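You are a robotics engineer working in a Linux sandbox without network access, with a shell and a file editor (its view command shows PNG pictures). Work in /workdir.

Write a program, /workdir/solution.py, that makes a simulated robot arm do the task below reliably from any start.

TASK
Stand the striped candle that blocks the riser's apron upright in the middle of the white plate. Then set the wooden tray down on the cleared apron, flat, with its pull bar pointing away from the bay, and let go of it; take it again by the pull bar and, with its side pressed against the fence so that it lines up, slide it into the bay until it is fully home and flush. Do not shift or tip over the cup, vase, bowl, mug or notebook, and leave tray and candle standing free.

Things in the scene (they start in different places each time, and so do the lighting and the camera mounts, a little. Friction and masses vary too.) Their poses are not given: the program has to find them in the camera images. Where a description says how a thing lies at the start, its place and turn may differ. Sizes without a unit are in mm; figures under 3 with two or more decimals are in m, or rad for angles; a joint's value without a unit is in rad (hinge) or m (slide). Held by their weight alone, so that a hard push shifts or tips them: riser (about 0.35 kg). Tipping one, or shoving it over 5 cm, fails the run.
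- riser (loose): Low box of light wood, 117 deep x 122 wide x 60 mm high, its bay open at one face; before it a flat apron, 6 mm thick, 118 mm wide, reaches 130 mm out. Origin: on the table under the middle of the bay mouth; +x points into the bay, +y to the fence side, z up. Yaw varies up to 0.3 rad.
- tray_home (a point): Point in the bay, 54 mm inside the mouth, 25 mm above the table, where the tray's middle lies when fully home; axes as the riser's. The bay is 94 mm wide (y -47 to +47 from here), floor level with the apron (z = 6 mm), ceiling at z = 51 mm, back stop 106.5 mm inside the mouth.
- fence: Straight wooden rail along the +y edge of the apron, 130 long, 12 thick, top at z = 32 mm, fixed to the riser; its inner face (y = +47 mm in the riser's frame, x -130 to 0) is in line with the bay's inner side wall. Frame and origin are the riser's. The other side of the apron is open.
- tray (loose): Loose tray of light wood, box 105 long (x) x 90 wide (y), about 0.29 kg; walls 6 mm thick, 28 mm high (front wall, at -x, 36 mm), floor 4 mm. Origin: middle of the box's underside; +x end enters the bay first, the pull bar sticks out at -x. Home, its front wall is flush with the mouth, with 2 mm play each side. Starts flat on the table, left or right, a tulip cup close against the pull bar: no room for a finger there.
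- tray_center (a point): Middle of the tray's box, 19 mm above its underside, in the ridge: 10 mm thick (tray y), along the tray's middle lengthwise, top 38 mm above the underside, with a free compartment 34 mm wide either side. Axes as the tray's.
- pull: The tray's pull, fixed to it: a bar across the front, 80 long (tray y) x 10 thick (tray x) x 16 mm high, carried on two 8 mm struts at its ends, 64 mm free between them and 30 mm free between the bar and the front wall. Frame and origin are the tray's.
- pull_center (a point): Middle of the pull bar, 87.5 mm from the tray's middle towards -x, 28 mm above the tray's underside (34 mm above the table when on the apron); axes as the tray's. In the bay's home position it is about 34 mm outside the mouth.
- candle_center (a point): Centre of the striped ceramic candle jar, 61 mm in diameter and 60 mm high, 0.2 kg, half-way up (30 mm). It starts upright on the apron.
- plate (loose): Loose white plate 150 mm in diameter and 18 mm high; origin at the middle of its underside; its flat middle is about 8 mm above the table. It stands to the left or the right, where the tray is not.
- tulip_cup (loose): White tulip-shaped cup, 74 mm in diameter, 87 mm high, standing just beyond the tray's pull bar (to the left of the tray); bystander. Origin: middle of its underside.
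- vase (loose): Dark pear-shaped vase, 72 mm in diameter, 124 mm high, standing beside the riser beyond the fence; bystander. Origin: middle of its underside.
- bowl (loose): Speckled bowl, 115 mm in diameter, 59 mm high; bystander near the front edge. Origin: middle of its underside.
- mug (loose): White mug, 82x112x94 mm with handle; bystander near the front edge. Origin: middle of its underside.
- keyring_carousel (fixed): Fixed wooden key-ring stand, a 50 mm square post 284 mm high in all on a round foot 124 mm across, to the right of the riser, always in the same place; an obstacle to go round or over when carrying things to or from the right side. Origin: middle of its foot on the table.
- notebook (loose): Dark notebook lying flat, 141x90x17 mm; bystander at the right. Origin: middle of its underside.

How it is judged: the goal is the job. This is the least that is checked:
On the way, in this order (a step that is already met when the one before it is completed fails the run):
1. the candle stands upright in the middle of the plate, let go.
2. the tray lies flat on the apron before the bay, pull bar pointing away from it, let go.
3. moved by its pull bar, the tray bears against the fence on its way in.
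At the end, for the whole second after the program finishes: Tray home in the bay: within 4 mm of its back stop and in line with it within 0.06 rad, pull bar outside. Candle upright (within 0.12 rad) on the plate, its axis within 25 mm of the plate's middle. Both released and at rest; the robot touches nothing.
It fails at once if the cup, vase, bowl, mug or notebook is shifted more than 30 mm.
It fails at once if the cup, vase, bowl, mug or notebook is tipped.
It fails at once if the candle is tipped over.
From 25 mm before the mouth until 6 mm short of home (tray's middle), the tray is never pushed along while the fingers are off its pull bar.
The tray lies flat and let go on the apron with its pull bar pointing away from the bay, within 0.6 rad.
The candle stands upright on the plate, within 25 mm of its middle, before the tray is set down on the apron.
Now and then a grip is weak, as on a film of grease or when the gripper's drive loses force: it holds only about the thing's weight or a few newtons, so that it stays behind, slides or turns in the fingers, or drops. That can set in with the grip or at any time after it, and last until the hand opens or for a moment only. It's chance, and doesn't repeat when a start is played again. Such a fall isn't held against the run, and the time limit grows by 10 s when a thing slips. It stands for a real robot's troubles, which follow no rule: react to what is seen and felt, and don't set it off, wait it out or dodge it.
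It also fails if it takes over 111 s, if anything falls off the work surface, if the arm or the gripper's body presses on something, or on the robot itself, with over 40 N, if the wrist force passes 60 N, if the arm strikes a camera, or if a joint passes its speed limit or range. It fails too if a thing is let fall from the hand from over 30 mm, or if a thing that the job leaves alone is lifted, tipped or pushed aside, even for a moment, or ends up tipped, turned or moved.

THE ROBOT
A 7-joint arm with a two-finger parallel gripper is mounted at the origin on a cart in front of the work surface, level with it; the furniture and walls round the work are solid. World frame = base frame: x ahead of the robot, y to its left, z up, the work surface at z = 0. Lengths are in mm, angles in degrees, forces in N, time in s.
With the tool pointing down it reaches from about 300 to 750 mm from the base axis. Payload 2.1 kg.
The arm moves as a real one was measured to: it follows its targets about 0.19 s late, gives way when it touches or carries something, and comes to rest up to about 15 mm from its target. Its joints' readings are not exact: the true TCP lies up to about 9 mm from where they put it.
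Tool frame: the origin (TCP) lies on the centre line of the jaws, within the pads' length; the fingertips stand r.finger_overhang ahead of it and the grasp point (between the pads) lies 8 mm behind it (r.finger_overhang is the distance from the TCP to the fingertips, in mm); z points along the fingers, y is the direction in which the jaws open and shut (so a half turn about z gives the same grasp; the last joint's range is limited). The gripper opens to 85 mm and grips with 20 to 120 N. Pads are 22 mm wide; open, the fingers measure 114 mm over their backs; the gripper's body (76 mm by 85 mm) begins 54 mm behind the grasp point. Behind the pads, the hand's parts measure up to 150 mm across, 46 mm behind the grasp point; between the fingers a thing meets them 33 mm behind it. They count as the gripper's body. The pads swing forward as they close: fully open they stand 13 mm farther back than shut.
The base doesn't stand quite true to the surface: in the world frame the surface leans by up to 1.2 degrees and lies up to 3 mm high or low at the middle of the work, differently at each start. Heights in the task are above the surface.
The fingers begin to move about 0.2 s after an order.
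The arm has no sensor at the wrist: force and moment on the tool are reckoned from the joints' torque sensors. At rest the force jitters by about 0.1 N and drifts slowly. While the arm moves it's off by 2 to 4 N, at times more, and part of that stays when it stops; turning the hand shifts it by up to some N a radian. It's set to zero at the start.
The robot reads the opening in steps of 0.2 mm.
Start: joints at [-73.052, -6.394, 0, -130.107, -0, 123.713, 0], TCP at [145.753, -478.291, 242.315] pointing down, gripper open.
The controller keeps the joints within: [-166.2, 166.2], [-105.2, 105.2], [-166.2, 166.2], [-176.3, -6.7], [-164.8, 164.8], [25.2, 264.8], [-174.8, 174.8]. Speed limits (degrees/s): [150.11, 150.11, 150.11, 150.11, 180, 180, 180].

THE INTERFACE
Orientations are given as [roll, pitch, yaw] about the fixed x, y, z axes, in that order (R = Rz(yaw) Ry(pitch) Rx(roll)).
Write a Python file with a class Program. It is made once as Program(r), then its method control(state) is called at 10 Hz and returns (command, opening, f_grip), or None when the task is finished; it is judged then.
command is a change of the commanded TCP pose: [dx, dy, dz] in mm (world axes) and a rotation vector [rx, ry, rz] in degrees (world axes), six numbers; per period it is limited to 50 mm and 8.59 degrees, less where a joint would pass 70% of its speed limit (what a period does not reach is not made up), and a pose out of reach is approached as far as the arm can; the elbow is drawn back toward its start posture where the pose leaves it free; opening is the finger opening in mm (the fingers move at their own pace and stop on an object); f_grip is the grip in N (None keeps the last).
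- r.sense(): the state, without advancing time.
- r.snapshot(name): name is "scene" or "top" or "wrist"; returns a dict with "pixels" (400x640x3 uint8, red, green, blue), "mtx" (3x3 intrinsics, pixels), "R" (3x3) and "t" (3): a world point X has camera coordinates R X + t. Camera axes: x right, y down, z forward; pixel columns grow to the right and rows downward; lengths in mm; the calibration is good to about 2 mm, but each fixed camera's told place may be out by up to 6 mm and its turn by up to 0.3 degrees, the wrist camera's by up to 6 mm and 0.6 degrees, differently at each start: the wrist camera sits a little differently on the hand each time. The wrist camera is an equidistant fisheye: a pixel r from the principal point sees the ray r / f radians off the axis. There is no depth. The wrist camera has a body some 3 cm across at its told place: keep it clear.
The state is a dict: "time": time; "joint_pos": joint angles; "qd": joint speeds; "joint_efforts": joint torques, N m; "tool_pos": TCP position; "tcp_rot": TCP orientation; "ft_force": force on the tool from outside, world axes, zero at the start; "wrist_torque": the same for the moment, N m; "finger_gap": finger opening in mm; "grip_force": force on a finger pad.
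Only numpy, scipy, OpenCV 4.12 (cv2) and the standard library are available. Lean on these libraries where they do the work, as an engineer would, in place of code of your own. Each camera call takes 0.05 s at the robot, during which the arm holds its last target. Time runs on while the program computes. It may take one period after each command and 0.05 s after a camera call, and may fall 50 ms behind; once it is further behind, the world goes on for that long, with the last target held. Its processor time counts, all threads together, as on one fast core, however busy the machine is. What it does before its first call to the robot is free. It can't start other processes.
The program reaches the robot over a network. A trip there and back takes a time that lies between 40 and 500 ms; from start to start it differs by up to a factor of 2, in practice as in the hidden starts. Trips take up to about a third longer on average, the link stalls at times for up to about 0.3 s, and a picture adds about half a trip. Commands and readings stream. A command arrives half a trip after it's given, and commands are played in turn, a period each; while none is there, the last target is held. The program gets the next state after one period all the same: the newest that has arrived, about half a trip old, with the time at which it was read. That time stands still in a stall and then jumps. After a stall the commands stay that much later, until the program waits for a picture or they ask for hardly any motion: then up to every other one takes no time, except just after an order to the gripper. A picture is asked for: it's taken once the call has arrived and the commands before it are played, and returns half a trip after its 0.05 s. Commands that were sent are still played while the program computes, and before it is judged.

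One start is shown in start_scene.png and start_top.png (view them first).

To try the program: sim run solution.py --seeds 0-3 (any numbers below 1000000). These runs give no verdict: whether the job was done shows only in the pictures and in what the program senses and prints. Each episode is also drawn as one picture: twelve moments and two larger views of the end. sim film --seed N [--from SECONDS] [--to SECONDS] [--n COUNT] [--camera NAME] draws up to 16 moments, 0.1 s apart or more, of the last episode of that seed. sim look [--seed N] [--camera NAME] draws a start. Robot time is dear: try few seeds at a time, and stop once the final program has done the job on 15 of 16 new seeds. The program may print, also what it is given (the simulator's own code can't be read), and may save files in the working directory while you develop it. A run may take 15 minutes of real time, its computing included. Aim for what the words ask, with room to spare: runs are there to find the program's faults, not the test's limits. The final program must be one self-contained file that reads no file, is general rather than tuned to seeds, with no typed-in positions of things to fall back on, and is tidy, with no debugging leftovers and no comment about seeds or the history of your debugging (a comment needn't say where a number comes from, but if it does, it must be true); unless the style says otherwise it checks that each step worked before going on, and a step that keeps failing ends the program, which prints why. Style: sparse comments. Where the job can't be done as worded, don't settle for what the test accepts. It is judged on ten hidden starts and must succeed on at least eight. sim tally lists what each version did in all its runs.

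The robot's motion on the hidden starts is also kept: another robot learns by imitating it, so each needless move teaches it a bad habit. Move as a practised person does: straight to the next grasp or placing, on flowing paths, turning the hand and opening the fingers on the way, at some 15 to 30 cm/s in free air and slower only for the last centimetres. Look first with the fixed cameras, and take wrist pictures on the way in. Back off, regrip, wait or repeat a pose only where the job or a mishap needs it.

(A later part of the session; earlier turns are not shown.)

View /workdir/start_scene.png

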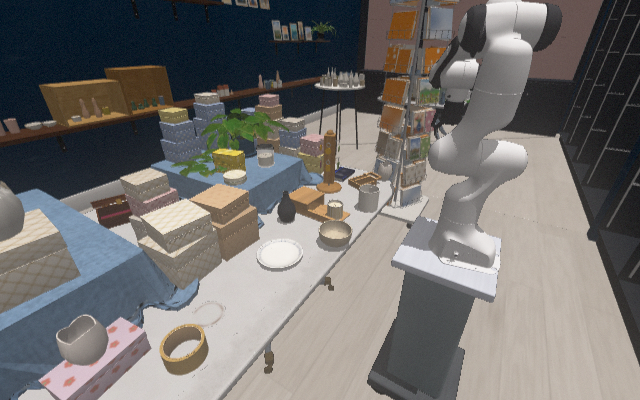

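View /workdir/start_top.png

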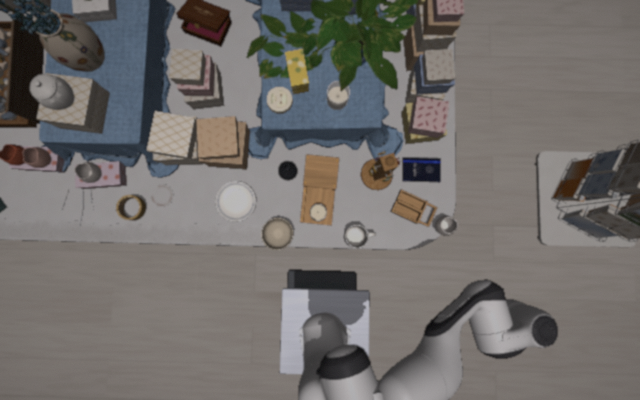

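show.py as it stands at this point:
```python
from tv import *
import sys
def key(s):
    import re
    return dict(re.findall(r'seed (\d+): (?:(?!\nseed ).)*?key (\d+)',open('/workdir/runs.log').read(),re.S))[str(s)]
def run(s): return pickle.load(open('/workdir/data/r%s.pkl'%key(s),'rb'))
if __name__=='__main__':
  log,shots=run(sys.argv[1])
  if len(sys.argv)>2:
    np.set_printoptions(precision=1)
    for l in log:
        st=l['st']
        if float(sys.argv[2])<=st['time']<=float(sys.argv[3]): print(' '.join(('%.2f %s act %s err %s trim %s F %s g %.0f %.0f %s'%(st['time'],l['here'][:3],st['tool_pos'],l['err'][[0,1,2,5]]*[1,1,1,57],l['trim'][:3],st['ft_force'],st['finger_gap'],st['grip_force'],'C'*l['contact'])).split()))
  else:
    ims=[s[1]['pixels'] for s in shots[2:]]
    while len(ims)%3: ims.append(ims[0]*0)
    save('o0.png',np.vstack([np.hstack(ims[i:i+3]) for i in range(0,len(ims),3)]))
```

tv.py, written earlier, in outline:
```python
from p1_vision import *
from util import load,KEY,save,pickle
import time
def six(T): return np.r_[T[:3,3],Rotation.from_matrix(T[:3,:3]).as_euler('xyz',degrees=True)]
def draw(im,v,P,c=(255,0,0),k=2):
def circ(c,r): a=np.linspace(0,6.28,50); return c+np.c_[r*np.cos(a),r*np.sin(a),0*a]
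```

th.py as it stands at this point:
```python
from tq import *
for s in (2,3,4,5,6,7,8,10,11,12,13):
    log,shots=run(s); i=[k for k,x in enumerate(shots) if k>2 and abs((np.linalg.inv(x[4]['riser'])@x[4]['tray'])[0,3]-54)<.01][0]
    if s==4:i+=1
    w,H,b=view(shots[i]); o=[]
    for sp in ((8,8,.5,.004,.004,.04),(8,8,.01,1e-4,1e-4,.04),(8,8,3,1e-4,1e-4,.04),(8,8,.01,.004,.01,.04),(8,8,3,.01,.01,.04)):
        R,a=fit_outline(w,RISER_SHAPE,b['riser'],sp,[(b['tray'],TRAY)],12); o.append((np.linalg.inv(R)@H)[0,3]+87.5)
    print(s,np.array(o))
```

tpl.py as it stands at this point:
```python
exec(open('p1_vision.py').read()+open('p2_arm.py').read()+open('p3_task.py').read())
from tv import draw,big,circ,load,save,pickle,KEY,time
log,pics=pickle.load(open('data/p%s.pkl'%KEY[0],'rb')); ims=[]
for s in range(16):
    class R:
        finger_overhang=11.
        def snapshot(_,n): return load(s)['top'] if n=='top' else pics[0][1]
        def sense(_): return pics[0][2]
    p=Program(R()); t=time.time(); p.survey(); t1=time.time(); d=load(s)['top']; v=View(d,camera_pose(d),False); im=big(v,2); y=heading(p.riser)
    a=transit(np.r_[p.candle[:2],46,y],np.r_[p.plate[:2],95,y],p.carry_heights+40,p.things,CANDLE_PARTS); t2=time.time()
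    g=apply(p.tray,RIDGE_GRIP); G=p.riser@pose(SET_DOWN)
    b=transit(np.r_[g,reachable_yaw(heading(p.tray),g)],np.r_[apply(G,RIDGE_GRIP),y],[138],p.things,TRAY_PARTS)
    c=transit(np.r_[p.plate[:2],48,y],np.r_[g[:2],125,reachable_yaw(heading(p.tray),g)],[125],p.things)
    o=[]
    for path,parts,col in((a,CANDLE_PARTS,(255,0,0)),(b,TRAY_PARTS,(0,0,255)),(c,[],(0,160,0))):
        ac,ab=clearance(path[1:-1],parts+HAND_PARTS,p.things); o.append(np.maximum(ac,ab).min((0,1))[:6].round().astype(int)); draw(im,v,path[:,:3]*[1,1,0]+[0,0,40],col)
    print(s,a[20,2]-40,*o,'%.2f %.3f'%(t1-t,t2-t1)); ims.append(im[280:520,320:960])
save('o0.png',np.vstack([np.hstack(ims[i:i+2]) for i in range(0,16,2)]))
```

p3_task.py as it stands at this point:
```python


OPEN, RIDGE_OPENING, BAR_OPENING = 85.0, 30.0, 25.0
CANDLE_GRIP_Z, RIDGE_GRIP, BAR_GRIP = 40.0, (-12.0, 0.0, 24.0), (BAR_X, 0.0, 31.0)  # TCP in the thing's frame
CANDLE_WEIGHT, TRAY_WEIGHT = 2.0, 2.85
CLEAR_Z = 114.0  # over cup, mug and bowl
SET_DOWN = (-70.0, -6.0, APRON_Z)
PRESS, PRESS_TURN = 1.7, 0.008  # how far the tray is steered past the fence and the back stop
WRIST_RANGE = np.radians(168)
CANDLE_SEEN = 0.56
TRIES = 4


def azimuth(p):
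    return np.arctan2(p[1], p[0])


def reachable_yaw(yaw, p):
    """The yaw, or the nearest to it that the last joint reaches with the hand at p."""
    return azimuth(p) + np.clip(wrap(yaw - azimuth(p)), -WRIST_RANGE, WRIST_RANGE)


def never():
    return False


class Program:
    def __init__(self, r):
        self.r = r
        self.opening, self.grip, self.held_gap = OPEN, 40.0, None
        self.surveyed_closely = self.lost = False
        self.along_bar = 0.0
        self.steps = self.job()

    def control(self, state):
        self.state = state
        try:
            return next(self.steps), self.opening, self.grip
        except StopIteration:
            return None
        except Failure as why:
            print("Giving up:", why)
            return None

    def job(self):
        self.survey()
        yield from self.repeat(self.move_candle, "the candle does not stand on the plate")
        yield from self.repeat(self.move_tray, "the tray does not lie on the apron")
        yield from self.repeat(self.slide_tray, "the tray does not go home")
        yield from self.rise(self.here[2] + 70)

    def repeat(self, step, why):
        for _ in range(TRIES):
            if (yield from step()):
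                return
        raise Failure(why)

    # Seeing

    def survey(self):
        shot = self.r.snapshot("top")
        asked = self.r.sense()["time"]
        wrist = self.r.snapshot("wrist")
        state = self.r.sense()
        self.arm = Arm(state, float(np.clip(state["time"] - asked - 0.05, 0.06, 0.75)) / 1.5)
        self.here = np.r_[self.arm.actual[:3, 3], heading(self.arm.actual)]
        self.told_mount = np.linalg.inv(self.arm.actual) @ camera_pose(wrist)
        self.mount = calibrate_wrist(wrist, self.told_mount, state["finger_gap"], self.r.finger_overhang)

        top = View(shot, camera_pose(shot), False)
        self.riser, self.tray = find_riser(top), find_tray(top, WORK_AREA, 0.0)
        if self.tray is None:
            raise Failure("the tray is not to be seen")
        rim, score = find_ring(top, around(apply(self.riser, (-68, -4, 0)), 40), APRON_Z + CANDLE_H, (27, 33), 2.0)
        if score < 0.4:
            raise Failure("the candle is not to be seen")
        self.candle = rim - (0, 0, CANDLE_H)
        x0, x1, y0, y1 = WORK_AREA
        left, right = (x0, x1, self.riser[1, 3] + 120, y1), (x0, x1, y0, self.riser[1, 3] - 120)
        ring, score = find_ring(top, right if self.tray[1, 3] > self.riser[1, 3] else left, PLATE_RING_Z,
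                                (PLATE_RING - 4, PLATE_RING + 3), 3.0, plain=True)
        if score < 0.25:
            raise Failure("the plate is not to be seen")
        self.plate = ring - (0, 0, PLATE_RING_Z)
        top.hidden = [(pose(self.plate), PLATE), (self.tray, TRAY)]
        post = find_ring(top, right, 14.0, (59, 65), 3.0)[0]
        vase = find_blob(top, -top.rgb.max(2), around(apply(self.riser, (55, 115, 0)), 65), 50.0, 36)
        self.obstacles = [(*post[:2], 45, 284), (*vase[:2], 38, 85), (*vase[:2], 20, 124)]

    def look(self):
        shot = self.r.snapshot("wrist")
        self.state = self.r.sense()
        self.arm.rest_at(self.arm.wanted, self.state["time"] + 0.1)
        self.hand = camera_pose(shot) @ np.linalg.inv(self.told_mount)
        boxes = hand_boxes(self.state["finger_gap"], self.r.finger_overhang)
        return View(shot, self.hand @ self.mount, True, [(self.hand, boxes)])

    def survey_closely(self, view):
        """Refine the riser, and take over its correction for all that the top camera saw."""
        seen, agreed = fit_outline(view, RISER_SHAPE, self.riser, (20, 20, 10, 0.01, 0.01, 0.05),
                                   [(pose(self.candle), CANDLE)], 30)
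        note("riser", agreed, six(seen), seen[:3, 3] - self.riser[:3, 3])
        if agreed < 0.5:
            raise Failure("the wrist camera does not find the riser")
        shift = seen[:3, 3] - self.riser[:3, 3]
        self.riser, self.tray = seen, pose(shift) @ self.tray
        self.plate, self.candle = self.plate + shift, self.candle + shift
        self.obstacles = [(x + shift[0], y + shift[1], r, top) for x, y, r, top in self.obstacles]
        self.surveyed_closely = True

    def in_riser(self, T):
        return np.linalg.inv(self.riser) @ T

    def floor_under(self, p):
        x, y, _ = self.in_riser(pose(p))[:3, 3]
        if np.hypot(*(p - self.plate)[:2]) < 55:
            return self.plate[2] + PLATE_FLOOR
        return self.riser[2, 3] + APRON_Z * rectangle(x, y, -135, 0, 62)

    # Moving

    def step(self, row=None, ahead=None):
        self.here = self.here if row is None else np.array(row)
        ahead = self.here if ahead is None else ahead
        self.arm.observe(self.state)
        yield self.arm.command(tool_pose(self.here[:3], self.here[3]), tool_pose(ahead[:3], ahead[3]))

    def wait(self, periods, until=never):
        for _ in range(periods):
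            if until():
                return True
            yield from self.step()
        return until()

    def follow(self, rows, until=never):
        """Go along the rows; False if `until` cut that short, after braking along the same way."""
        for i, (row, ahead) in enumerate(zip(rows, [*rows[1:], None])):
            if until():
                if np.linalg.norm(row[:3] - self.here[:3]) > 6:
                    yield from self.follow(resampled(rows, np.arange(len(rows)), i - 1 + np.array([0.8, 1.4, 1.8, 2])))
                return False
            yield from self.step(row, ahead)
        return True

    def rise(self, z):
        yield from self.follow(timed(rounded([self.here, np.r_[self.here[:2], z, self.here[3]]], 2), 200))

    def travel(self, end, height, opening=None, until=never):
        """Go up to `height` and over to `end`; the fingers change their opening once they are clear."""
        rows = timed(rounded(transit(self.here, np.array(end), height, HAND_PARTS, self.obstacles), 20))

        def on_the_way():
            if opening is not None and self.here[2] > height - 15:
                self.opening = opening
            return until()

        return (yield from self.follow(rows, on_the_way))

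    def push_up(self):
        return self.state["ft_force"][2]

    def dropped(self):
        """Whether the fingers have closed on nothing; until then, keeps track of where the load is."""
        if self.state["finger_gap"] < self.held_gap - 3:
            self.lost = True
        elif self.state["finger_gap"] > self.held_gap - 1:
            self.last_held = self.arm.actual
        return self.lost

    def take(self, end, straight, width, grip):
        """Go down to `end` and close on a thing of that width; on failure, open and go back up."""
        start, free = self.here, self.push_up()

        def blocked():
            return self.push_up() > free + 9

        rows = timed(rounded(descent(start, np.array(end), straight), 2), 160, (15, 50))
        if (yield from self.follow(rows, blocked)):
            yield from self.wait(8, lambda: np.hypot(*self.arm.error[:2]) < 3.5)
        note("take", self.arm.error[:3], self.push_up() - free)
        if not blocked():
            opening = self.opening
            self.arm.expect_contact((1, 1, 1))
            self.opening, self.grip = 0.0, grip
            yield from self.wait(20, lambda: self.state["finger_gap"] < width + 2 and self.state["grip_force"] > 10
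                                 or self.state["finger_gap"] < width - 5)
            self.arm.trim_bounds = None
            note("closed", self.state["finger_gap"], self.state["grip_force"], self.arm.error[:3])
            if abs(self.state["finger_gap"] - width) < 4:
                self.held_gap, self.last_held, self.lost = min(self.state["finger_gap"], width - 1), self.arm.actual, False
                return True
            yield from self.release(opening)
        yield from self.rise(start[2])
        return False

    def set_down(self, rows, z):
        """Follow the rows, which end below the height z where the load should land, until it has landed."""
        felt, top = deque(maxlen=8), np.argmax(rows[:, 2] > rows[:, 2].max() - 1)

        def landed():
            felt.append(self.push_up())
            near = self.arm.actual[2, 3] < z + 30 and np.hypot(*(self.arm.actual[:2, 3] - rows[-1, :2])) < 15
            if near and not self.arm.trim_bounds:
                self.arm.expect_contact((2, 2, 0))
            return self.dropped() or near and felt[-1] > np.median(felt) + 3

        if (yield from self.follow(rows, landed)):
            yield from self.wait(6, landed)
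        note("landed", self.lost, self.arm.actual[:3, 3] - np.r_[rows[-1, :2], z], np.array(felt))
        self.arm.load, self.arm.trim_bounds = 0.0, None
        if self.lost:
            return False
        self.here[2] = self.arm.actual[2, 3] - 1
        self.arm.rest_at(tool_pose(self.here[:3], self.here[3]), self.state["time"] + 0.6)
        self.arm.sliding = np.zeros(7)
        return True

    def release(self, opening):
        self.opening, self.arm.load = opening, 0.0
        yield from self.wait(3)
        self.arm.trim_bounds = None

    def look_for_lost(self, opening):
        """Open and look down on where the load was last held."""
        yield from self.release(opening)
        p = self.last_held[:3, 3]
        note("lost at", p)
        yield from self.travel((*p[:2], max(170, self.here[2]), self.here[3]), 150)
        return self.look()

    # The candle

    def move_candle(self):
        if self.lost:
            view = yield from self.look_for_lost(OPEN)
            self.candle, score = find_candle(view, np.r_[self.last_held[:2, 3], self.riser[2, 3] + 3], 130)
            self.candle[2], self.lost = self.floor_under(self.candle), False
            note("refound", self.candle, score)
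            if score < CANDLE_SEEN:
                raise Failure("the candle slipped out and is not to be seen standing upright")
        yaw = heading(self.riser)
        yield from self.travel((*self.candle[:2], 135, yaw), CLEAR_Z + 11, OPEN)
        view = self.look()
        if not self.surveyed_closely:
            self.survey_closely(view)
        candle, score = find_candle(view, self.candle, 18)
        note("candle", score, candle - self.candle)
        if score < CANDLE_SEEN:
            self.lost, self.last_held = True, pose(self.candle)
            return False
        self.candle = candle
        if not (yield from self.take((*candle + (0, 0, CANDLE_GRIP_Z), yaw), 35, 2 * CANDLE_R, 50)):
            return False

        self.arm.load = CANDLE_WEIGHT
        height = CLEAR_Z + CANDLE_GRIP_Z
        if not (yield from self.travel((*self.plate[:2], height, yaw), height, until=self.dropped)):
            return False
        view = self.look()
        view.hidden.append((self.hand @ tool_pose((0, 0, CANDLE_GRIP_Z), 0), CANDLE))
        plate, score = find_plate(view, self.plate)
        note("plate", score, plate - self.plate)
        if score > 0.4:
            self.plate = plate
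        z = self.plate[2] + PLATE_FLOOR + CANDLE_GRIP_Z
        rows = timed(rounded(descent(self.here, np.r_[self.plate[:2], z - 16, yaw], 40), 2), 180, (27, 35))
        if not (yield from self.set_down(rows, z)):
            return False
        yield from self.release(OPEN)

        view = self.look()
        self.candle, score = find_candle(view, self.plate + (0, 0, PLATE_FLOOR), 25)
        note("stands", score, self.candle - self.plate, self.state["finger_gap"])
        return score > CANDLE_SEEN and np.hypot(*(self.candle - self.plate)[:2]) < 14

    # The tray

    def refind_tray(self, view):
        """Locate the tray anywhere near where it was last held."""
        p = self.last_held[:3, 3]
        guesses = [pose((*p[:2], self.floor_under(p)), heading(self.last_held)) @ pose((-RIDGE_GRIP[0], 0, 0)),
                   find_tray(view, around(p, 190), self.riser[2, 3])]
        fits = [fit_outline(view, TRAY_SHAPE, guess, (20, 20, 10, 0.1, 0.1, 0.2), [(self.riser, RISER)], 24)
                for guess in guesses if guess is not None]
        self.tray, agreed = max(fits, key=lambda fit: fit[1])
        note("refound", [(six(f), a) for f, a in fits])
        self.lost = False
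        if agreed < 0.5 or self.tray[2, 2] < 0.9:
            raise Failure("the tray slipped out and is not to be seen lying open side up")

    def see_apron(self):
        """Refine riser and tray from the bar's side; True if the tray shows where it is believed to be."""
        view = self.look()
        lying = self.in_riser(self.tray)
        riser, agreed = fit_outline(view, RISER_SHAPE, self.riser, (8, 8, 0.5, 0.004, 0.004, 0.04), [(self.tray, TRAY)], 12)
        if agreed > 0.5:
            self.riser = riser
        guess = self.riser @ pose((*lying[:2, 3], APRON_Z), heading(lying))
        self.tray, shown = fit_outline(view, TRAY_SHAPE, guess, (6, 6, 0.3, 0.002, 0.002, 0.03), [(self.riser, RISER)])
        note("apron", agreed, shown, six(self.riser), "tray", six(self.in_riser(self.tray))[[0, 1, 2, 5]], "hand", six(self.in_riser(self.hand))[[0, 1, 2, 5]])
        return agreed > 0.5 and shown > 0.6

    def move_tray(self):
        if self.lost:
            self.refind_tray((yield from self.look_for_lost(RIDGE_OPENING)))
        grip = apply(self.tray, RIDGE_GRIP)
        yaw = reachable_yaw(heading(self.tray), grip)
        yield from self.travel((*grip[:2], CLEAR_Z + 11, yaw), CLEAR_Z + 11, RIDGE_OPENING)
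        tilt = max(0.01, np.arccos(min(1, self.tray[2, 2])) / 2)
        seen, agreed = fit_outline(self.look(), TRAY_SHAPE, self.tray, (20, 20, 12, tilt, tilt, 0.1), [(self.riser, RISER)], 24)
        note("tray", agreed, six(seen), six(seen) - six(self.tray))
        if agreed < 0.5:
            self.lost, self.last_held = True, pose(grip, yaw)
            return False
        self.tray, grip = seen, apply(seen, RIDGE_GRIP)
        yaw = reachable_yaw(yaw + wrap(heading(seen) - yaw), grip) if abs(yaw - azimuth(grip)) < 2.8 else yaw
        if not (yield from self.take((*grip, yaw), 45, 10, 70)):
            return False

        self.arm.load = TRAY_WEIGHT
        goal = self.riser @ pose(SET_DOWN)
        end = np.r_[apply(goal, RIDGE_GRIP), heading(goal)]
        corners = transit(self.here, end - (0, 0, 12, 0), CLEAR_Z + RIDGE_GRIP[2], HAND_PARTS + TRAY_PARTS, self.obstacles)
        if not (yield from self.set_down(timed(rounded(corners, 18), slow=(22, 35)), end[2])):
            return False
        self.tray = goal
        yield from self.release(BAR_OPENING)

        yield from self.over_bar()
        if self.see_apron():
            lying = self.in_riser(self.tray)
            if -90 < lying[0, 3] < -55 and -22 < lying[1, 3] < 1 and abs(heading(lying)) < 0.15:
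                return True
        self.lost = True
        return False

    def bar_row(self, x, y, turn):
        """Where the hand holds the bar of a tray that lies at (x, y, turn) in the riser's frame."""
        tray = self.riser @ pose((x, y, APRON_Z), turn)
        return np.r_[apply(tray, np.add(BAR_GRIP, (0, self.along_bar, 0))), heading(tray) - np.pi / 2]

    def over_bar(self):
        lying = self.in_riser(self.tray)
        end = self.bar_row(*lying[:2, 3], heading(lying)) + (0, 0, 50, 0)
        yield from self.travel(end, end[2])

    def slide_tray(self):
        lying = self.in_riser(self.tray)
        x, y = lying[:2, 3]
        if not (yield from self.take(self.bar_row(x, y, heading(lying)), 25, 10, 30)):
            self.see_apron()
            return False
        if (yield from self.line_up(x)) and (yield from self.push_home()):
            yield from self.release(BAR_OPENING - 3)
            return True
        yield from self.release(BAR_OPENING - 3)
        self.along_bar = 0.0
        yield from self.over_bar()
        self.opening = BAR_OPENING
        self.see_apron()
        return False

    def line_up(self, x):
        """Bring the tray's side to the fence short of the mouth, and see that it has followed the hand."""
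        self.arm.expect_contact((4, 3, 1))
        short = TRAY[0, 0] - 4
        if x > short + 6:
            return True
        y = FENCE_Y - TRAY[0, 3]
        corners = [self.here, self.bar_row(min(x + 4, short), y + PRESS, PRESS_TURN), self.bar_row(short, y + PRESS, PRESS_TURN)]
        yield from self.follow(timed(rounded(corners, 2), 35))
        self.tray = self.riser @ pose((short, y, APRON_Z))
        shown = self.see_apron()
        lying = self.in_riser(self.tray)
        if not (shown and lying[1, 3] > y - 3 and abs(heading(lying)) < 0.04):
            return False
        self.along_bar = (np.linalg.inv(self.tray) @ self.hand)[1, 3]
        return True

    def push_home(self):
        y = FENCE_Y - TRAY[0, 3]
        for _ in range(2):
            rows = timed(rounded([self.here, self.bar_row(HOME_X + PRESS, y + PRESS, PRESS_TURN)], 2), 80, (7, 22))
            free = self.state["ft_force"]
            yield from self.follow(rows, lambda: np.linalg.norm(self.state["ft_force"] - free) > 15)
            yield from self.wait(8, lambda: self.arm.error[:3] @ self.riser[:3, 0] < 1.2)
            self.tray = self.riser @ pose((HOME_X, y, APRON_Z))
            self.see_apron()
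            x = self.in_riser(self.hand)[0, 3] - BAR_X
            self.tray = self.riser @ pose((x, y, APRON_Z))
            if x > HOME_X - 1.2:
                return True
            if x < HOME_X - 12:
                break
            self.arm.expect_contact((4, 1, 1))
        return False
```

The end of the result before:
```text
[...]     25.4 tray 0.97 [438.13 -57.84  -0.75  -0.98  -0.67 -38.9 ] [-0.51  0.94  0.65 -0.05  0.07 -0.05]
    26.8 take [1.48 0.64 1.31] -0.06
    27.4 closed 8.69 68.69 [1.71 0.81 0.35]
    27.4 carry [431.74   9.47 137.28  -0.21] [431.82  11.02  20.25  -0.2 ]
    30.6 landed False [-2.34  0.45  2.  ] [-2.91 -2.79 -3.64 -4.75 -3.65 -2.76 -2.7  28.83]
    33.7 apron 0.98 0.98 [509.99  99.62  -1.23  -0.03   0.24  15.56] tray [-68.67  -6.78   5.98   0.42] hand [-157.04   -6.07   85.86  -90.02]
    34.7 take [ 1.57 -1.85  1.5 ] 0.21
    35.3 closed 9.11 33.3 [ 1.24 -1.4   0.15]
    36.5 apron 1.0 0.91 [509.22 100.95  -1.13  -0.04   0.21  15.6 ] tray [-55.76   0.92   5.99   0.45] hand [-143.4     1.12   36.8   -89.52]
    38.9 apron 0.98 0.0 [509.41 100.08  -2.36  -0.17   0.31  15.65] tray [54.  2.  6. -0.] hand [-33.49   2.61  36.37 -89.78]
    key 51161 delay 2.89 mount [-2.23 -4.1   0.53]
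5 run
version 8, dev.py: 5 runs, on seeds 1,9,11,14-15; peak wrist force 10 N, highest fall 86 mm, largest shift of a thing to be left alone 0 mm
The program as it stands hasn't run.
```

```bash
cd /workdir; sim film --seed 14 --from 8.0 --to 9.5 --n 16 --camera wrist; python3 -c "
from show import *
save('o1.png',np.vstack([np.hstack([run(s)[1][i][1]['pixels'] for i in (3,4)]) for s in (9,14)]+[np.hstack([cv2.resize(run(s)[1][-1][1]['pixels'][100:260,220:476],(640,400),interpolation=cv2.INTER_CUBIC) for s in (11,15)])]))"; ls -t pics | head -1
```

View /workdir/o1.png

```text
picture: /workdir/pics/part_0_14.png
part_0_14.png
```

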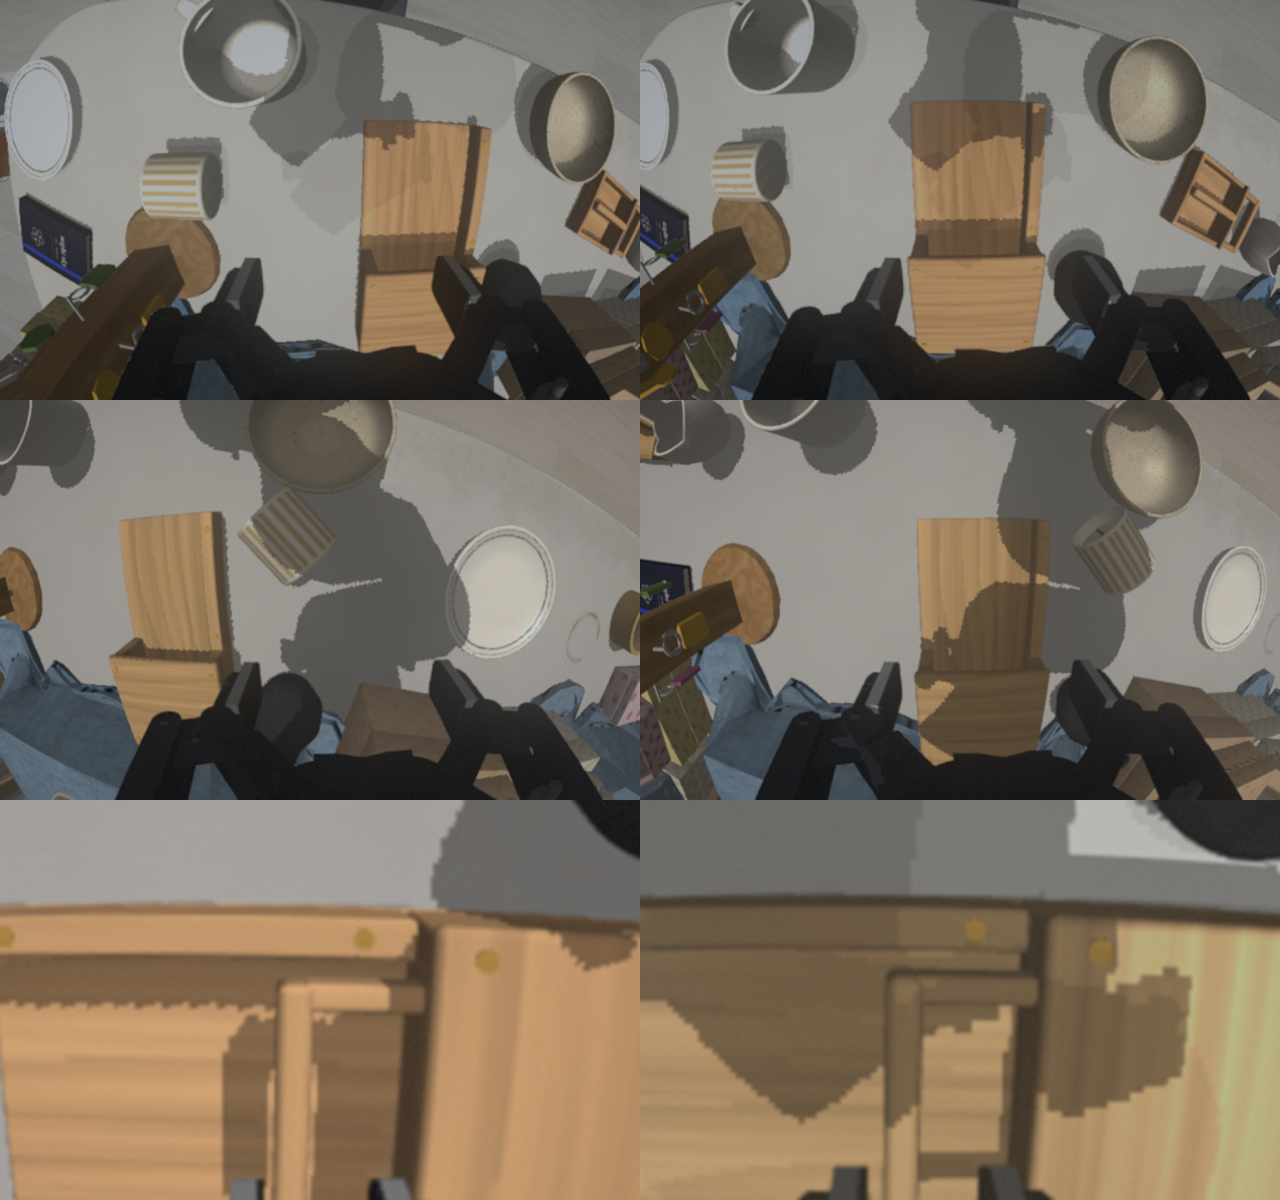

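```bash
cd /workdir; sed -i 's/for sp in (.*/for sp in ((8,8,.5,.004,.004,.04),(8,8,.1,.004,.002,.04),(8,8,.1,.004,.003,.04),(8,8,.1,.004,.004,.04),(8,8,.2,.004,.005,.04)):/; s/(2,3,4,5,6,7,8,10,11,12,13)/(1,2,3,4,5,6,7,8,10,11,12,13,15)/' th.py; python3 th.py; python3 -c "
from show import *
for s in (1,3,4,5,6,7,8,10,11,13):
    log,shots=run(s); q7=np.array([l['st']['joint_pos'][6] for l in log]); k=abs(q7).argmax(); st=log[k]['st']
    pred=np.array([np.degrees(np.arctan2(l['here'][1],l['here'][0])-l['here'][3]) for l in log])
    g=[l['st']['grip_force'] for l in log if l['load']]
    print(s,'q7 %.1f pred %.1f'%(q7[k],pred[abs(pred).argmax()]),'q3 %.1f'%st['joint_pos'][2],'min grip %.0f'%min(g), 'max cmd',np.abs([l['cmd'][0] for l in log]).max(0))
"
```

```text
1 [54.01 53.36 53.34 53.3  53.31]
2 [53.11 53.55 53.59 53.65 53.68]
3 [52.93 53.16 53.21 53.29 53.33]
4 [53.32 53.26 53.23 53.18 53.18]
5 [53.72 53.64 53.71 53.78 53.84]
6 [54.98 54.67 54.62 54.54 54.49]
7 [53.64 53.99 54.   54.03 54.05]
8 [53.49 53.08 53.05 53.   52.99]
10 [54.92 54.54 54.52 54.49 54.48]
11 [51.93 52.32 52.36 52.41 52.45]
12 [53.25 53.33 53.39 53.47 53.5 ]
13 [53.97 53.74 53.68 53.6  53.56]
15 [54.28 54.25 54.28 54.32 54.34]
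1 q7 147.4 pred 148.8 q3 -20.2 min grip 0 max cmd [14.11 27.68 20.22  1.65  1.7   7.64]
3 q7 96.2 pred 96.2 q3 0.1 min grip 54 max cmd [15.3  28.35 20.85  1.63  1.52  7.62]
4 q7 -128.0 pred -122.1 q3 -12.1 min grip 55 max cmd [17.92 28.34 20.73  1.61  1.61  7.64]
5 q7 -106.6 pred -101.9 q3 -7.7 min grip 45 max cmd [17.28 28.23 21.67  1.61  1.66  7.38]
6 q7 109.8 pred 108.7 q3 2.1 min grip 55 max cmd [15.81 28.   20.5   1.63  1.58  7.4 ]
7 q7 113.0 pred 112.8 q3 0.8 min grip 41 max cmd [16.6  28.32 21.48  1.63  1.85  7.36]
8 q7 -103.4 pred -105.9 q3 8.2 min grip 55 max cmd [17.22 28.69 21.02  1.61  1.69  7.52]
10 q7 -108.3 pred 107.5 q3 -9.7 min grip 0 max cmd [18.06 28.17 21.06  1.62  1.41  7.41]
11 q7 -144.4 pred -137.5 q3 -12.8 min grip 54 max cmd [16.42 28.71 20.26  1.63  1.75  7.68]
13 q7 92.3 pred 92.2 q3 -2.8 min grip 0 max cmd [17.61 28.63 20.59  1.61  1.73  7.34]
```

```bash
cd /workdir; python3 - <<'E'
s=open('p3_task.py').read()
a=s.index("def azimuth(p)"); b=s.index("def never")
s=s[:a]+'''def reachable_yaw(yaw, p, near=None):
    """The yaw, wound to lie by `near`, or the closest to it that the last joint reaches with the hand at p."""
    middle = 1.08 * np.arctan2(p[1], p[0])  # the elbow's swing adds a little to the base's
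    near = middle if near is None else near
    return np.clip(near + wrap(yaw - near), middle - WRIST_RANGE, middle + WRIST_RANGE)


'''+s[b:]
s=s.replace("np.radians(168)","np.radians(165)")
s=s.replace('''        yaw = np.clip(yaw + wrap(heading(seen) - yaw), azimuth(grip) - WRIST_RANGE, azimuth(grip) + WRIST_RANGE)
''','''        yaw = reachable_yaw(heading(seen), grip, yaw)
''')
a=s.index("        if not blocked():\n"); b=s.index("        yield from self.rise(start[2])")
s=s[:a]+'''        if not blocked() and (yield from self.close_on(width, grip)):
            return True
'''+s[b:]
s=s.replace('''    def take(self''','''    def gripping(self):
        return self.state["grip_force"] > 10

    def close_on(self, width, grip):
        """Close on a thing of that width, once more if the grip is weak; on failure, open again."""
        opening = self.opening
        for _ in range(2):
            self.arm.expect_contact((1, 1, 1))
            self.opening, self.grip = 0.0, grip
            yield from self.wait(14, lambda: self.state["finger_gap"] < width + (2 if self.gripping() else -5))
            self.arm.trim_bounds = None
            note("closed", self.state["finger_gap"], self.state["grip_force"], self.arm.error[:3])
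            between = abs(self.state["finger_gap"] - width) < 4
            if between and self.gripping():
                self.held_gap = min(self.state["finger_gap"], width - 1)
                self.last_held = self.taken_at = self.arm.actual
                return True
            yield from self.release(opening)
            if not between:
                break
            yield from self.wait(10, lambda: self.state["finger_gap"] > width + 5)
        return False

    def take(self''')
s=s.replace('''            near = self.arm.actual[2, 3] < z + 30 and np.hypot(*(self.arm.actual[:2, 3] - rows[-1, :2])) < 15
''','''            above = self.arm.actual[2, 3] - z
            near = above < 30 and np.hypot(*(self.arm.actual[:2, 3] - rows[-1, :2])) < 15
''').replace("np.median(felt) + 3","np.median(felt) + (3 if above < 10 else 6)")
s=s.replace("(8, 8, 0.5, 0.004, 0.004, 0.04)","(8, 8, 0.2, 0.004, 0.004, 0.04)").replace("short < 1.8 or","short < 2 or")
s=s.replace('''        if shown and lying[1, 3] > AT_FENCE - 3 and abs(heading(lying)) < 0.04:
''','''        ends = apply(lying, [(TRAY[0, 0], 0, 0), (TRAY[0, 1], 0, 0)])[:, 1]
        if shown and self.gripping() and ends.min() > AT_FENCE - 3.2:
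''')
s=s.replace('''        note("stands",''','''        view.hidden.append((pose(self.candle), block(CANDLE_R, CANDLE_H)))
        self.see_plate(view)
        note("stands",''')
s=s.replace('''        plate, score = find_plate(view, self.plate)
        note("plate", score, plate - self.plate)
        if score > 0.4:
            self.plate = plate
''','''        self.see_plate(view)
''')
s=s.replace('''    def move_candle(self):''','''    def see_plate(self, view):
        plate, score = find_plate(view, self.plate)
        note("plate", score, plate - self.plate)
        if score > 0.6:
            self.plate = plate

    def move_candle(self):''')
s=s.replace('''        self.arm = Arm(state, float(np.clip(state["time"] - asked - 0.05, 0.06, 0.75)) / 1.5)''','''        trip = np.clip((state["time"] - asked - 0.05) / 1.5, 0.04, 0.5)  # a picture takes a trip and a half
        self.arm = Arm(state, trip)''')
open('p3_task.py','w').write(s)
E
cat > build.sh <<'E'
cd /workdir; cat p1_vision.py p2_arm.py p3_task.py | grep -v '^ *note(' > solution.py
E
bash build.sh; sed -n '/^OPEN, RIDGE/,$p' solution.py; awk 'length>120' solution.py
cat > scan.py <<'E'
from tv import *
import subprocess
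c=load(0)['top']
for s in range(100,140):
    f=subprocess.run(['sim','look','--seed',str(s),'--camera','top'],capture_output=True,text=True).stdout.split()[-1]
    c['pixels']=cv2.imread(f)[...,::-1]; v=View(c,camera_pose(c),False); T=find_tray(v,WORK_AREA,0.); R=find_riser(v)
    print(s,T[:2,3].round(),'q7 %.0f'%np.degrees(wrap(np.arctan2(T[1,3],T[0,3])-heading(T))),'riser',six(R)[[0,1,5]].round())
E
python3 scan.py
```

```text
OPEN, RIDGE_OPENING, BAR_OPENING = 85.0, 30.0, 25.0
CANDLE_GRIP_Z, RIDGE_GRIP, BAR_GRIP = 40.0, (-12.0, 0.0, 24.0), (BAR_X, 0.0, 31.0)  # TCP in the thing's frame
CANDLE_WEIGHT, TRAY_WEIGHT = 2.0, 2.85
HOVER_Z = 125.0  # the fingertips clear cup, mug and bowl
CARRY_Z = np.array([55.0, 80.0, 114.0])  # a load's underside clears fence; bowl and riser; cup and mug
SET_DOWN = (-70.0, -6.0, APRON_Z)
AT_FENCE, BEFORE_MOUTH = FENCE_Y - TRAY[0, 3], TRAY[0, 0] - 4  # the tray's middle in the riser's frame
PRESS, PRESS_TURN = 1.7, 0.008  # how far the tray is steered past the fence and the back stop
WRIST_RANGE = np.radians(165)
CARRY_SPEED = 230.0
CANDLE_SEEN = 0.56
TRIES = 4


def reachable_yaw(yaw, p, near=None):
    """The yaw, wound to lie by `near`, or the closest to it that the last joint reaches with the hand at p."""
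    middle = 1.08 * np.arctan2(p[1], p[0])  # the elbow's swing adds a little to the base's
    near = middle if near is None else near
    return np.clip(near + wrap(yaw - near), middle - WRIST_RANGE, middle + WRIST_RANGE)


def never():
    return False


class Program:
    def __init__(self, r):
        self.r = r
        self.opening, self.grip, self.held_gap = OPEN, 40.0, None
        self.surveyed_closely = self.lost = False
        self.steps = self.job()

    def control(self, state):
        self.state = state
        try:
            return next(self.steps), self.opening, self.grip
        except StopIteration:
            return None
        except Failure as why:
            print("Giving up:", why)
            return None

    def job(self):
        self.survey()
        yield from self.repeat(self.move_candle, "the candle does not stand on the plate")
        yield from self.repeat(self.move_tray, "the tray does not lie on the apron")
        yield from self.repeat(self.slide_tray, "the tray does not go home")
        yield from self.rise(self.here[2] + 70)

    def repeat(self, step, why):
        for _ in range(TRIES):
            if (yield from step()):
                return
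        raise Failure(why)

    # Seeing

    def survey(self):
        shot = self.r.snapshot("top")
        asked = self.r.sense()["time"]
        wrist = self.r.snapshot("wrist")
        state = self.r.sense()
        trip = np.clip((state["time"] - asked - 0.05) / 1.5, 0.04, 0.5)  # a picture takes a trip and a half
        self.arm = Arm(state, trip)
        self.here = np.r_[self.arm.actual[:3, 3], heading(self.arm.actual)]
        self.told_mount = np.linalg.inv(self.arm.actual) @ camera_pose(wrist)
        self.mount = calibrate_wrist(wrist, self.told_mount, state["finger_gap"], self.r.finger_overhang)

        top = View(shot, camera_pose(shot), False)
        self.riser, self.tray = find_riser(top), find_tray(top, WORK_AREA, 0.0)
        if self.tray is None:
            raise Failure("the tray is not to be seen")
        rim, score = find_ring(top, around(apply(self.riser, (-68, -4, 0)), 40), APRON_Z + CANDLE_H, (27, 33), 2.0)
        if score < 0.4:
            raise Failure("the candle is not to be seen")
        self.candle = rim - (0, 0, CANDLE_H)
        x0, x1, y0, y1 = WORK_AREA
        left, right = (x0, x1, self.riser[1, 3] + 120, y1), (x0, x1, y0, self.riser[1, 3] - 120)
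        ring, score = find_ring(top, right if self.tray[1, 3] > self.riser[1, 3] else left, PLATE_RING_Z,
                                (PLATE_RING - 4, PLATE_RING + 3), 3.0, plain=True)
        if score < 0.25:
            raise Failure("the plate is not to be seen")
        self.plate = ring - (0, 0, PLATE_RING_Z)
        self.survey_bystanders(top, right)

    def survey_bystanders(self, top, right):
        cup = apply(self.tray, (-140, 0, 0))
        top.hidden = [(pose(self.plate), block(60, 18)), (self.tray, TRAY), (self.riser, RISER), (pose(cup), block(32, 87))]
        post = find_ring(top, right, 14.0, (59, 65), 3.0)[0]
        vase = find_blob(top, -top.rgb.max(2), around(apply(self.riser, (55, 115, 0)), 65), 50.0, 36)
        bowl, bowl_score = find_ring(top, FRONT_AREA, 59.0, (53, 60), 3.0)
        top.hidden.append((pose(bowl * (1, 1, 0)), block(52, 59)))
        mug, mug_score = find_ring(top, FRONT_AREA, 94.0, (36, 43), 3.0)
        self.carry_heights = CARRY_Z if min(bowl_score, mug_score) > 0.65 else CARRY_Z[-1:]
        # Bowl and mug are padded, for the handle and because their shadows mislead the ring search.
        self.things = [(*post[:2], 45, 284), (*vase[:2], 38, 85), (*vase[:2], 20, 124), (*cup[:2], 40, 87),
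                       (*bowl[:2], 70, 59), (*mug[:2], 58, 94)]
        self.things += [(*apply(self.riser, (x, y, 0))[:2], 30, 60) for x in (28, 89) for y in (-35, 0, 35)]

    def look(self):
        shot = self.r.snapshot("wrist")
        self.state = self.r.sense()
        self.arm.rest_at(self.arm.wanted, self.state["time"] + 0.1)
        self.hand = camera_pose(shot) @ np.linalg.inv(self.told_mount)
        boxes = hand_boxes(self.state["finger_gap"], self.r.finger_overhang)
        return View(shot, self.hand @ self.mount, True, [(self.hand, boxes)])

    def survey_closely(self, view):
        """Refine the riser, and take over its correction for all that the top camera saw."""
        seen, agreed = fit_outline(view, RISER_SHAPE, self.riser, (20, 20, 10, 0.01, 0.01, 0.05),
                                   [(pose(self.candle), block(CANDLE_R, CANDLE_H))], 30)
        if agreed < 0.5:
            raise Failure("the wrist camera does not find the riser")
        shift = seen[:3, 3] - self.riser[:3, 3]
        self.riser, self.tray = seen, pose(shift) @ self.tray
        self.plate, self.candle = self.plate + shift, self.candle + shift
        self.things = np.add(self.things, (*shift[:2], 0, 0))
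        self.surveyed_closely = True

    def in_riser(self, T):
        return np.linalg.inv(self.riser) @ T

    def floor_under(self, p):
        x, y, _ = self.in_riser(pose(p))[:3, 3]
        if np.hypot(*(p - self.plate)[:2]) < 55:
            return self.plate[2] + PLATE_FLOOR
        return self.riser[2, 3] + APRON_Z * rectangle(x, y, -135, 0, 62)

    # Moving

    def step(self, row=None, ahead=None):
        self.here = self.here if row is None else np.array(row)
        ahead = self.here if ahead is None else ahead
        self.arm.observe(self.state)
        yield self.arm.command(tool_pose(self.here[:3], self.here[3]), tool_pose(ahead[:3], ahead[3]))

    def wait(self, periods, until=never):
        for _ in range(periods):
            if until():
                return True
            yield from self.step()
        return until()

    def follow(self, rows, until=never):
        """Go along the rows; False if `until` cut that short, after braking along the same way."""
        for i, (row, ahead) in enumerate(zip(rows, [*rows[1:], None])):
            if until():
                if np.linalg.norm(row[:3] - self.here[:3]) > 6:
                    yield from self.follow(resampled(rows, np.arange(len(rows)), i - 1 + np.array([0.8, 1.4, 1.8, 2])))
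                return False
            yield from self.step(row, ahead)
        return True

    def rise(self, z):
        yield from self.follow(timed(rounded([self.here, np.r_[self.here[:2], z, self.here[3]]], 2), 200))

    def travel(self, end, height, opening=None):
        """Go up to `height` and over to `end`; the fingers change their opening once they are clear."""
        rows = timed(rounded(transit(self.here, np.array(end), [height], self.things), 20))
        for row, ahead in zip(rows, [*rows[1:], None]):
            if opening is not None and row[2] > height - 15:
                self.opening = opening
            yield from self.step(row, ahead)

    def push_up(self):
        return self.state["ft_force"][2]

    def dropped(self):
        """Whether the fingers have closed on nothing; until then, keeps track of where the load is."""
        if self.state["finger_gap"] < self.held_gap - 3:
            self.lost = True
        elif self.state["finger_gap"] > self.held_gap - 1:
            self.last_held = self.arm.actual
        return self.lost

    def gripping(self):
        return self.state["grip_force"] > 10

    def close_on(self, width, grip):
        """Close on a thing of that width, once more if the grip is weak; on failure, open again."""
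        opening = self.opening
        for _ in range(2):
            self.arm.expect_contact((1, 1, 1))
            self.opening, self.grip = 0.0, grip
            yield from self.wait(14, lambda: self.state["finger_gap"] < width + (2 if self.gripping() else -5))
            self.arm.trim_bounds = None
            between = abs(self.state["finger_gap"] - width) < 4
            if between and self.gripping():
                self.held_gap = min(self.state["finger_gap"], width - 1)
                self.last_held = self.taken_at = self.arm.actual
                return True
            yield from self.release(opening)
            if not between:
                break
            yield from self.wait(10, lambda: self.state["finger_gap"] > width + 5)
        return False

    def take(self, end, straight, width, grip):
        """Go down to `end` and close on a thing of that width; on failure, open and go back up."""
        start, free = self.here, self.push_up()

        def blocked():
            return self.push_up() > free + 9

        rows = timed(rounded(descent(start, np.array(end), straight), 2), 160, (15, 50))
        if (yield from self.follow(rows, blocked)):
            yield from self.wait(8, lambda: np.hypot(*self.arm.error[:2]) < 3.5)
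        if not blocked() and (yield from self.close_on(width, grip)):
            return True
        yield from self.rise(start[2])
        return False

    def set_down(self, rows, z):
        """Follow the rows, which end below the height z where the load should land, until it has landed."""
        felt = deque(maxlen=8)

        def landed():
            felt.append(self.push_up())
            above = self.arm.actual[2, 3] - z
            near = above < 30 and np.hypot(*(self.arm.actual[:2, 3] - rows[-1, :2])) < 15
            if near and not self.arm.trim_bounds:
                self.arm.expect_contact((2, 2, 0))
            return self.dropped() or near and felt[-1] > np.median(felt) + (3 if above < 10 else 6)

        if (yield from self.follow(rows, landed)):
            yield from self.wait(6, landed)
        self.arm.load, self.arm.trim_bounds = 0.0, None
        if self.lost:
            return False
        self.here[2] = self.arm.actual[2, 3] - 1
        self.arm.rest_at(tool_pose(self.here[:3], self.here[3]), self.state["time"] + 0.6)
        self.arm.sliding = np.zeros(7)
        return True

    def release(self, opening):
        self.opening, self.arm.load = opening, 0.0
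        yield from self.wait(3)
        self.arm.trim_bounds = None

    def search(self, name, opening, locate):
        """Open, and look for a lost thing where it was last held, then where it was taken."""
        yield from self.release(opening)
        for place in self.last_held, self.taken_at:
            yield from self.travel((*place[:2, 3], 160, reachable_yaw(heading(place), place[:3, 3])), 150)
            if locate(self.look(), place):
                self.lost = False
                return
        raise Failure(f"the {name} is lost, or is no longer the right way up")

    def miss(self, place):
        self.lost, self.last_held, self.taken_at = True, place, place
        return False

    # The candle

    def locate_candle(self, view, place):
        self.candle, score = find_candle(view, np.r_[place[:2, 3], self.riser[2, 3] + 3], 130)
        self.candle[2] = self.floor_under(self.candle)
        return score > CANDLE_SEEN

    def see_plate(self, view):
        plate, score = find_plate(view, self.plate)
        if score > 0.6:
            self.plate = plate

    def move_candle(self):
        if self.lost:
            yield from self.search("candle", OPEN, self.locate_candle)
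        yaw = heading(self.riser)
        yield from self.travel((*self.candle[:2], 135, yaw), HOVER_Z, OPEN)
        view = self.look()
        if not self.surveyed_closely:
            self.survey_closely(view)
        candle, score = find_candle(view, self.candle, 18)
        if score < CANDLE_SEEN:
            return self.miss(pose(self.candle))
        self.candle = candle
        if not (yield from self.take((*candle + (0, 0, CANDLE_GRIP_Z), yaw), 35, 2 * CANDLE_R, 50)):
            return False

        self.arm.load = CANDLE_WEIGHT
        heights = self.carry_heights + self.riser[2, 3] + CANDLE_GRIP_Z
        corners = transit(self.here, np.r_[self.plate[:2], heights[0], yaw], heights, self.things, CANDLE_PARTS)
        if not (yield from self.follow(timed(rounded(corners, 18), CARRY_SPEED), self.dropped)):
            return False
        view = self.look()
        view.hidden.append((self.hand @ tool_pose((0, 0, CANDLE_GRIP_Z), 0), block(CANDLE_R, CANDLE_H)))
        self.see_plate(view)
        z = self.plate[2] + PLATE_FLOOR + CANDLE_GRIP_Z
        rows = timed(rounded(descent(self.here, np.r_[self.plate[:2], z - 16, yaw], 32), 2), 180, (27, 35))
        if not (yield from self.set_down(rows, z)):
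            return False
        yield from self.release(OPEN)

        view = self.look()
        self.candle, score = find_candle(view, self.plate + (0, 0, PLATE_FLOOR), 25)
        view.hidden.append((pose(self.candle), block(CANDLE_R, CANDLE_H)))
        self.see_plate(view)
        self.lost = score < CANDLE_SEEN
        return not self.lost and np.hypot(*(self.candle - self.plate)[:2]) < 14

    # The tray

    def locate_tray(self, view, place):
        p = place[:3, 3]
        guesses = [pose((*p[:2], self.floor_under(p)), heading(place)) @ pose((-RIDGE_GRIP[0], 0, 0)),
                   find_tray(view, around(p, 190), self.riser[2, 3])]
        fits = [fit_outline(view, TRAY_SHAPE, guess, (20, 20, 10, 0.1, 0.1, 0.2), [(self.riser, RISER)], 24)
                for guess in guesses if guess is not None]
        self.tray, agreed = max(fits, key=lambda fit: fit[1])
        return agreed > 0.55 and self.tray[2, 2] > 0.9

    def see_apron(self):
        """Refine riser and tray from the bar's side; True if the tray shows where it is believed to be."""
        view = self.look()
        lying = self.in_riser(self.tray)
        riser, agreed = fit_outline(view, RISER_SHAPE, self.riser, (8, 8, 0.2, 0.004, 0.004, 0.04), [(self.tray, TRAY)], 12)
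        if agreed > 0.5:
            self.riser = riser
        guess = self.riser @ pose((*lying[:2, 3], APRON_Z), heading(lying))
        self.tray, shown = fit_outline(view, TRAY_SHAPE, guess, (6, 6, 0.3, 0.002, 0.002, 0.03), [(self.riser, RISER)])
        return agreed > 0.5 and shown > 0.6

    def move_tray(self):
        if self.lost:
            yield from self.search("tray", RIDGE_OPENING, self.locate_tray)
        grip = apply(self.tray, RIDGE_GRIP)
        yaw = reachable_yaw(heading(self.tray), grip)
        yield from self.travel((*grip[:2], HOVER_Z, yaw), HOVER_Z, RIDGE_OPENING)
        tilt = max(0.01, np.arccos(min(1, self.tray[2, 2])) / 2)
        seen, agreed = fit_outline(self.look(), TRAY_SHAPE, self.tray, (20, 20, 12, tilt, tilt, 0.1), [(self.riser, RISER)], 24)
        if agreed < 0.5:
            return self.miss(pose(grip, yaw))
        self.tray, grip = seen, apply(seen, RIDGE_GRIP)
        yaw = reachable_yaw(heading(seen), grip, yaw)
        if not (yield from self.take((*grip, yaw), 45, 10, 70)):
            return False

        self.arm.load = TRAY_WEIGHT
        goal = self.riser @ pose(SET_DOWN)
        end = np.r_[apply(goal, RIDGE_GRIP), heading(goal)]
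        height = CARRY_Z[-1] + self.riser[2, 3] + RIDGE_GRIP[2]
        corners = transit(self.here, end - (0, 0, 12, 0), [height], self.things, TRAY_PARTS)
        if not (yield from self.set_down(timed(rounded(corners, 18), CARRY_SPEED, (22, 35)), end[2])):
            return False
        self.tray = goal
        yield from self.release(BAR_OPENING)

        yield from self.over_bar()
        if self.see_apron():
            lying = self.in_riser(self.tray)
            if -90 < lying[0, 3] < -55 and -22 < lying[1, 3] < 1 and abs(heading(lying)) < 0.15:
                return True
        self.lost = True
        return False

    def bar_row(self, x, y, turn):
        """Where the hand holds the bar of a tray that lies at (x, y, turn) in the riser's frame."""
        tray = self.riser @ pose((x, y, APRON_Z), turn)
        return np.r_[apply(tray, BAR_GRIP), heading(tray) - np.pi / 2]

    def over_bar(self):
        lying = self.in_riser(self.tray)
        end = self.bar_row(*lying[:2, 3], heading(lying)) + (0, 0, 50, 0)
        yield from self.travel(end, end[2])

    def slide_tray(self):
        lying = self.in_riser(self.tray)
        x, y = lying[:2, 3]
        if not (yield from self.take(self.bar_row(x, y, heading(lying)), 25, 10, 30)):
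            self.see_apron()
            return False
        self.arm.expect_contact((4, 3, 1))
        if x < BEFORE_MOUTH + 6:
            y = yield from self.line_up(x)
        home = y is not None and (yield from self.push_home(y))
        yield from self.release(BAR_OPENING - 3)
        if not home:
            yield from self.over_bar()
            self.opening = BAR_OPENING
            self.see_apron()
        return home

    def line_up(self, x):
        """Press the tray's side to the fence short of the mouth; the y to steer for, or None if it stayed behind."""
        y = AT_FENCE + PRESS
        corners = [self.bar_row(at, y, PRESS_TURN) for at in (min(x + 4, BEFORE_MOUTH), BEFORE_MOUTH)]
        yield from self.follow(timed(rounded([self.here, *corners], 2), 35))
        self.tray = self.riser @ pose((BEFORE_MOUTH, AT_FENCE, APRON_Z))
        shown = self.see_apron()
        lying = self.in_riser(self.tray)
        ends = apply(lying, [(TRAY[0, 0], 0, 0), (TRAY[0, 1], 0, 0)])[:, 1]
        if shown and self.gripping() and ends.min() > AT_FENCE - 3.2:
            return y + (np.linalg.inv(self.tray) @ self.hand)[1, 3]
        return None

    def push_home(self, y):
        """Slide to the back stop. The loose riser yields to a hard push, so the camera tells when it is there."""
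        end, before = self.bar_row(HOME_X + PRESS, y, PRESS_TURN), -np.inf
        for _ in range(3):
            free = self.state["ft_force"]
            rows = timed(rounded([self.here, end], 2), 80, (7, 22))
            yield from self.follow(rows, lambda: np.linalg.norm(self.state["ft_force"] - free) > 15)
            yield from self.wait(8, lambda: self.arm.error[:3] @ self.riser[:3, 0] < 1.2)
            self.tray = self.riser @ pose((HOME_X, AT_FENCE, APRON_Z))
            self.see_apron()
            x = self.in_riser(self.hand)[0, 3] - BAR_X
            self.tray = self.riser @ pose((x, AT_FENCE, APRON_Z))
            short, stopped = HOME_X - x, x < before + 0.7
            if short < 2 or stopped:
                return short < 3.5
            if short > 15:
                return False
            self.arm.expect_contact((4, 1, 1))
            end, before = self.here + np.r_[self.riser[:3, 0] * (short + PRESS), 0], x
        return False
    limit = np.minimum(np.minimum.accumulate(limit - gain) + gain, np.minimum.accumulate((limit + gain)[::-1])[::-1] - gain)
        top.hidden = [(pose(self.plate), block(60, 18)), (self.tray, TRAY), (self.riser, RISER), (pose(cup), block(32, 87))]
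        riser, agreed = fit_outline(view, RISER_SHAPE, self.riser, (8, 8, 0.2, 0.004, 0.004, 0.04), [(self.tray, TRAY)], 12)
        seen, agreed = fit_outline(self.look(), TRAY_SHAPE, self.tray, (20, 20, 12, tilt, tilt, 0.1), [(self.riser, RISER)], 24)
100 [ 467. -353.] q7 -39 riser [520.  37.  15.]
101 [480. 499.] q7 -21 riser [544. 115.   2.]
102 [ 493. -346.] q7 32 riser [529.  22.  -5.]
103 [ 400. -248.] q7 -146 riser [564.  55.  13.]
104 [411. 465.] q7 -64 riser [594.  26.  -8.]
105 [443. 395.] q7 -81 riser [592.  17.   2.]
106 [ 384. -282.] q7 -124 riser [546.  88.  -3.]
107 [401. 456.] q7 162 riser [516. -32.   9.]
108 [ 454. -297.] q7 -78 riser [575. -29.  -6.]
109 [475. 389.] q7 -60 riser [577. -16.  -7.]
110 [402. 384.] q7 -83 riser [581.  72.  -1.]
111 [486. 361.] q7 -50 riser [564.  86.   7.]
112 [ 423. -302.] q7 -128 riser [512.   7. -16.]
113 [ 449. -311.] q7 -164 riser [590.  39.   2.]
114 [470. 366.] q7 23 riser [575.  74.   6.]
115 [ 468. -362.] q7 -68 riser [576.  45.  11.]
116 [ 432. -343.] q7 -22 riser [571.  53.  14.]
117 [467. 372.] q7 153 riser [570.  54.  -6.]
118 [494. 461.] q7 5 riser [520.  94.   1.]
119 [ 400. -310.] q7 -140 riser [520.  60.  -4.]
120 [ 496. -300.] q7 -132 riser [606.  96.   6.]
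121 [ 390. -283.] q7 -45 riser [530.  19.   3.]
122 [ 468. -349.] q7 -53 riser [571.  13.  11.]
123 [511. 482.] q7 3 riser [610.  24. -12.]
124 [ 437. -356.] q7 39 riser [533.  78.   9.]
125 [ 484. -269.] q7 -2 riser [617.  47. -12.]
126 [ 510. -283.] q7 31 riser [564. 113.  17.]
127 [ 492. -389.] q7 27 riser [523. 103.  13.]
128 [412. 428.] q7 -10 riser [546.  10.  -2.]
129 [ 412. -187.] q7 -71 riser [559. 122.  12.]
130 [ 439. -359.] q7 7 riser [524.   4.  16.]
131 [487. 503.] q7 -14 riser [610.  63. -13.]
132 [527. 387.] q7 35 riser [570.  15.  11.]
133 [432. 417.] q7 95 riser [583. 125.   4.]
134 [486. 428.] q7 59 riser [590.  52.  10.]
135 [493. 350.] q7 143 riser [602.  85.  16.]
136 [470. 385.] q7 124 riser [582. 102.  -6.]
137 [ 421. -383.] q7 92 riser [578.  90.   5.]
138 [415. 413.] q7 135 riser [565.  79.  15.]
139 [ 447. -283.] q7 -39 riser [561.  92.   9.]
```

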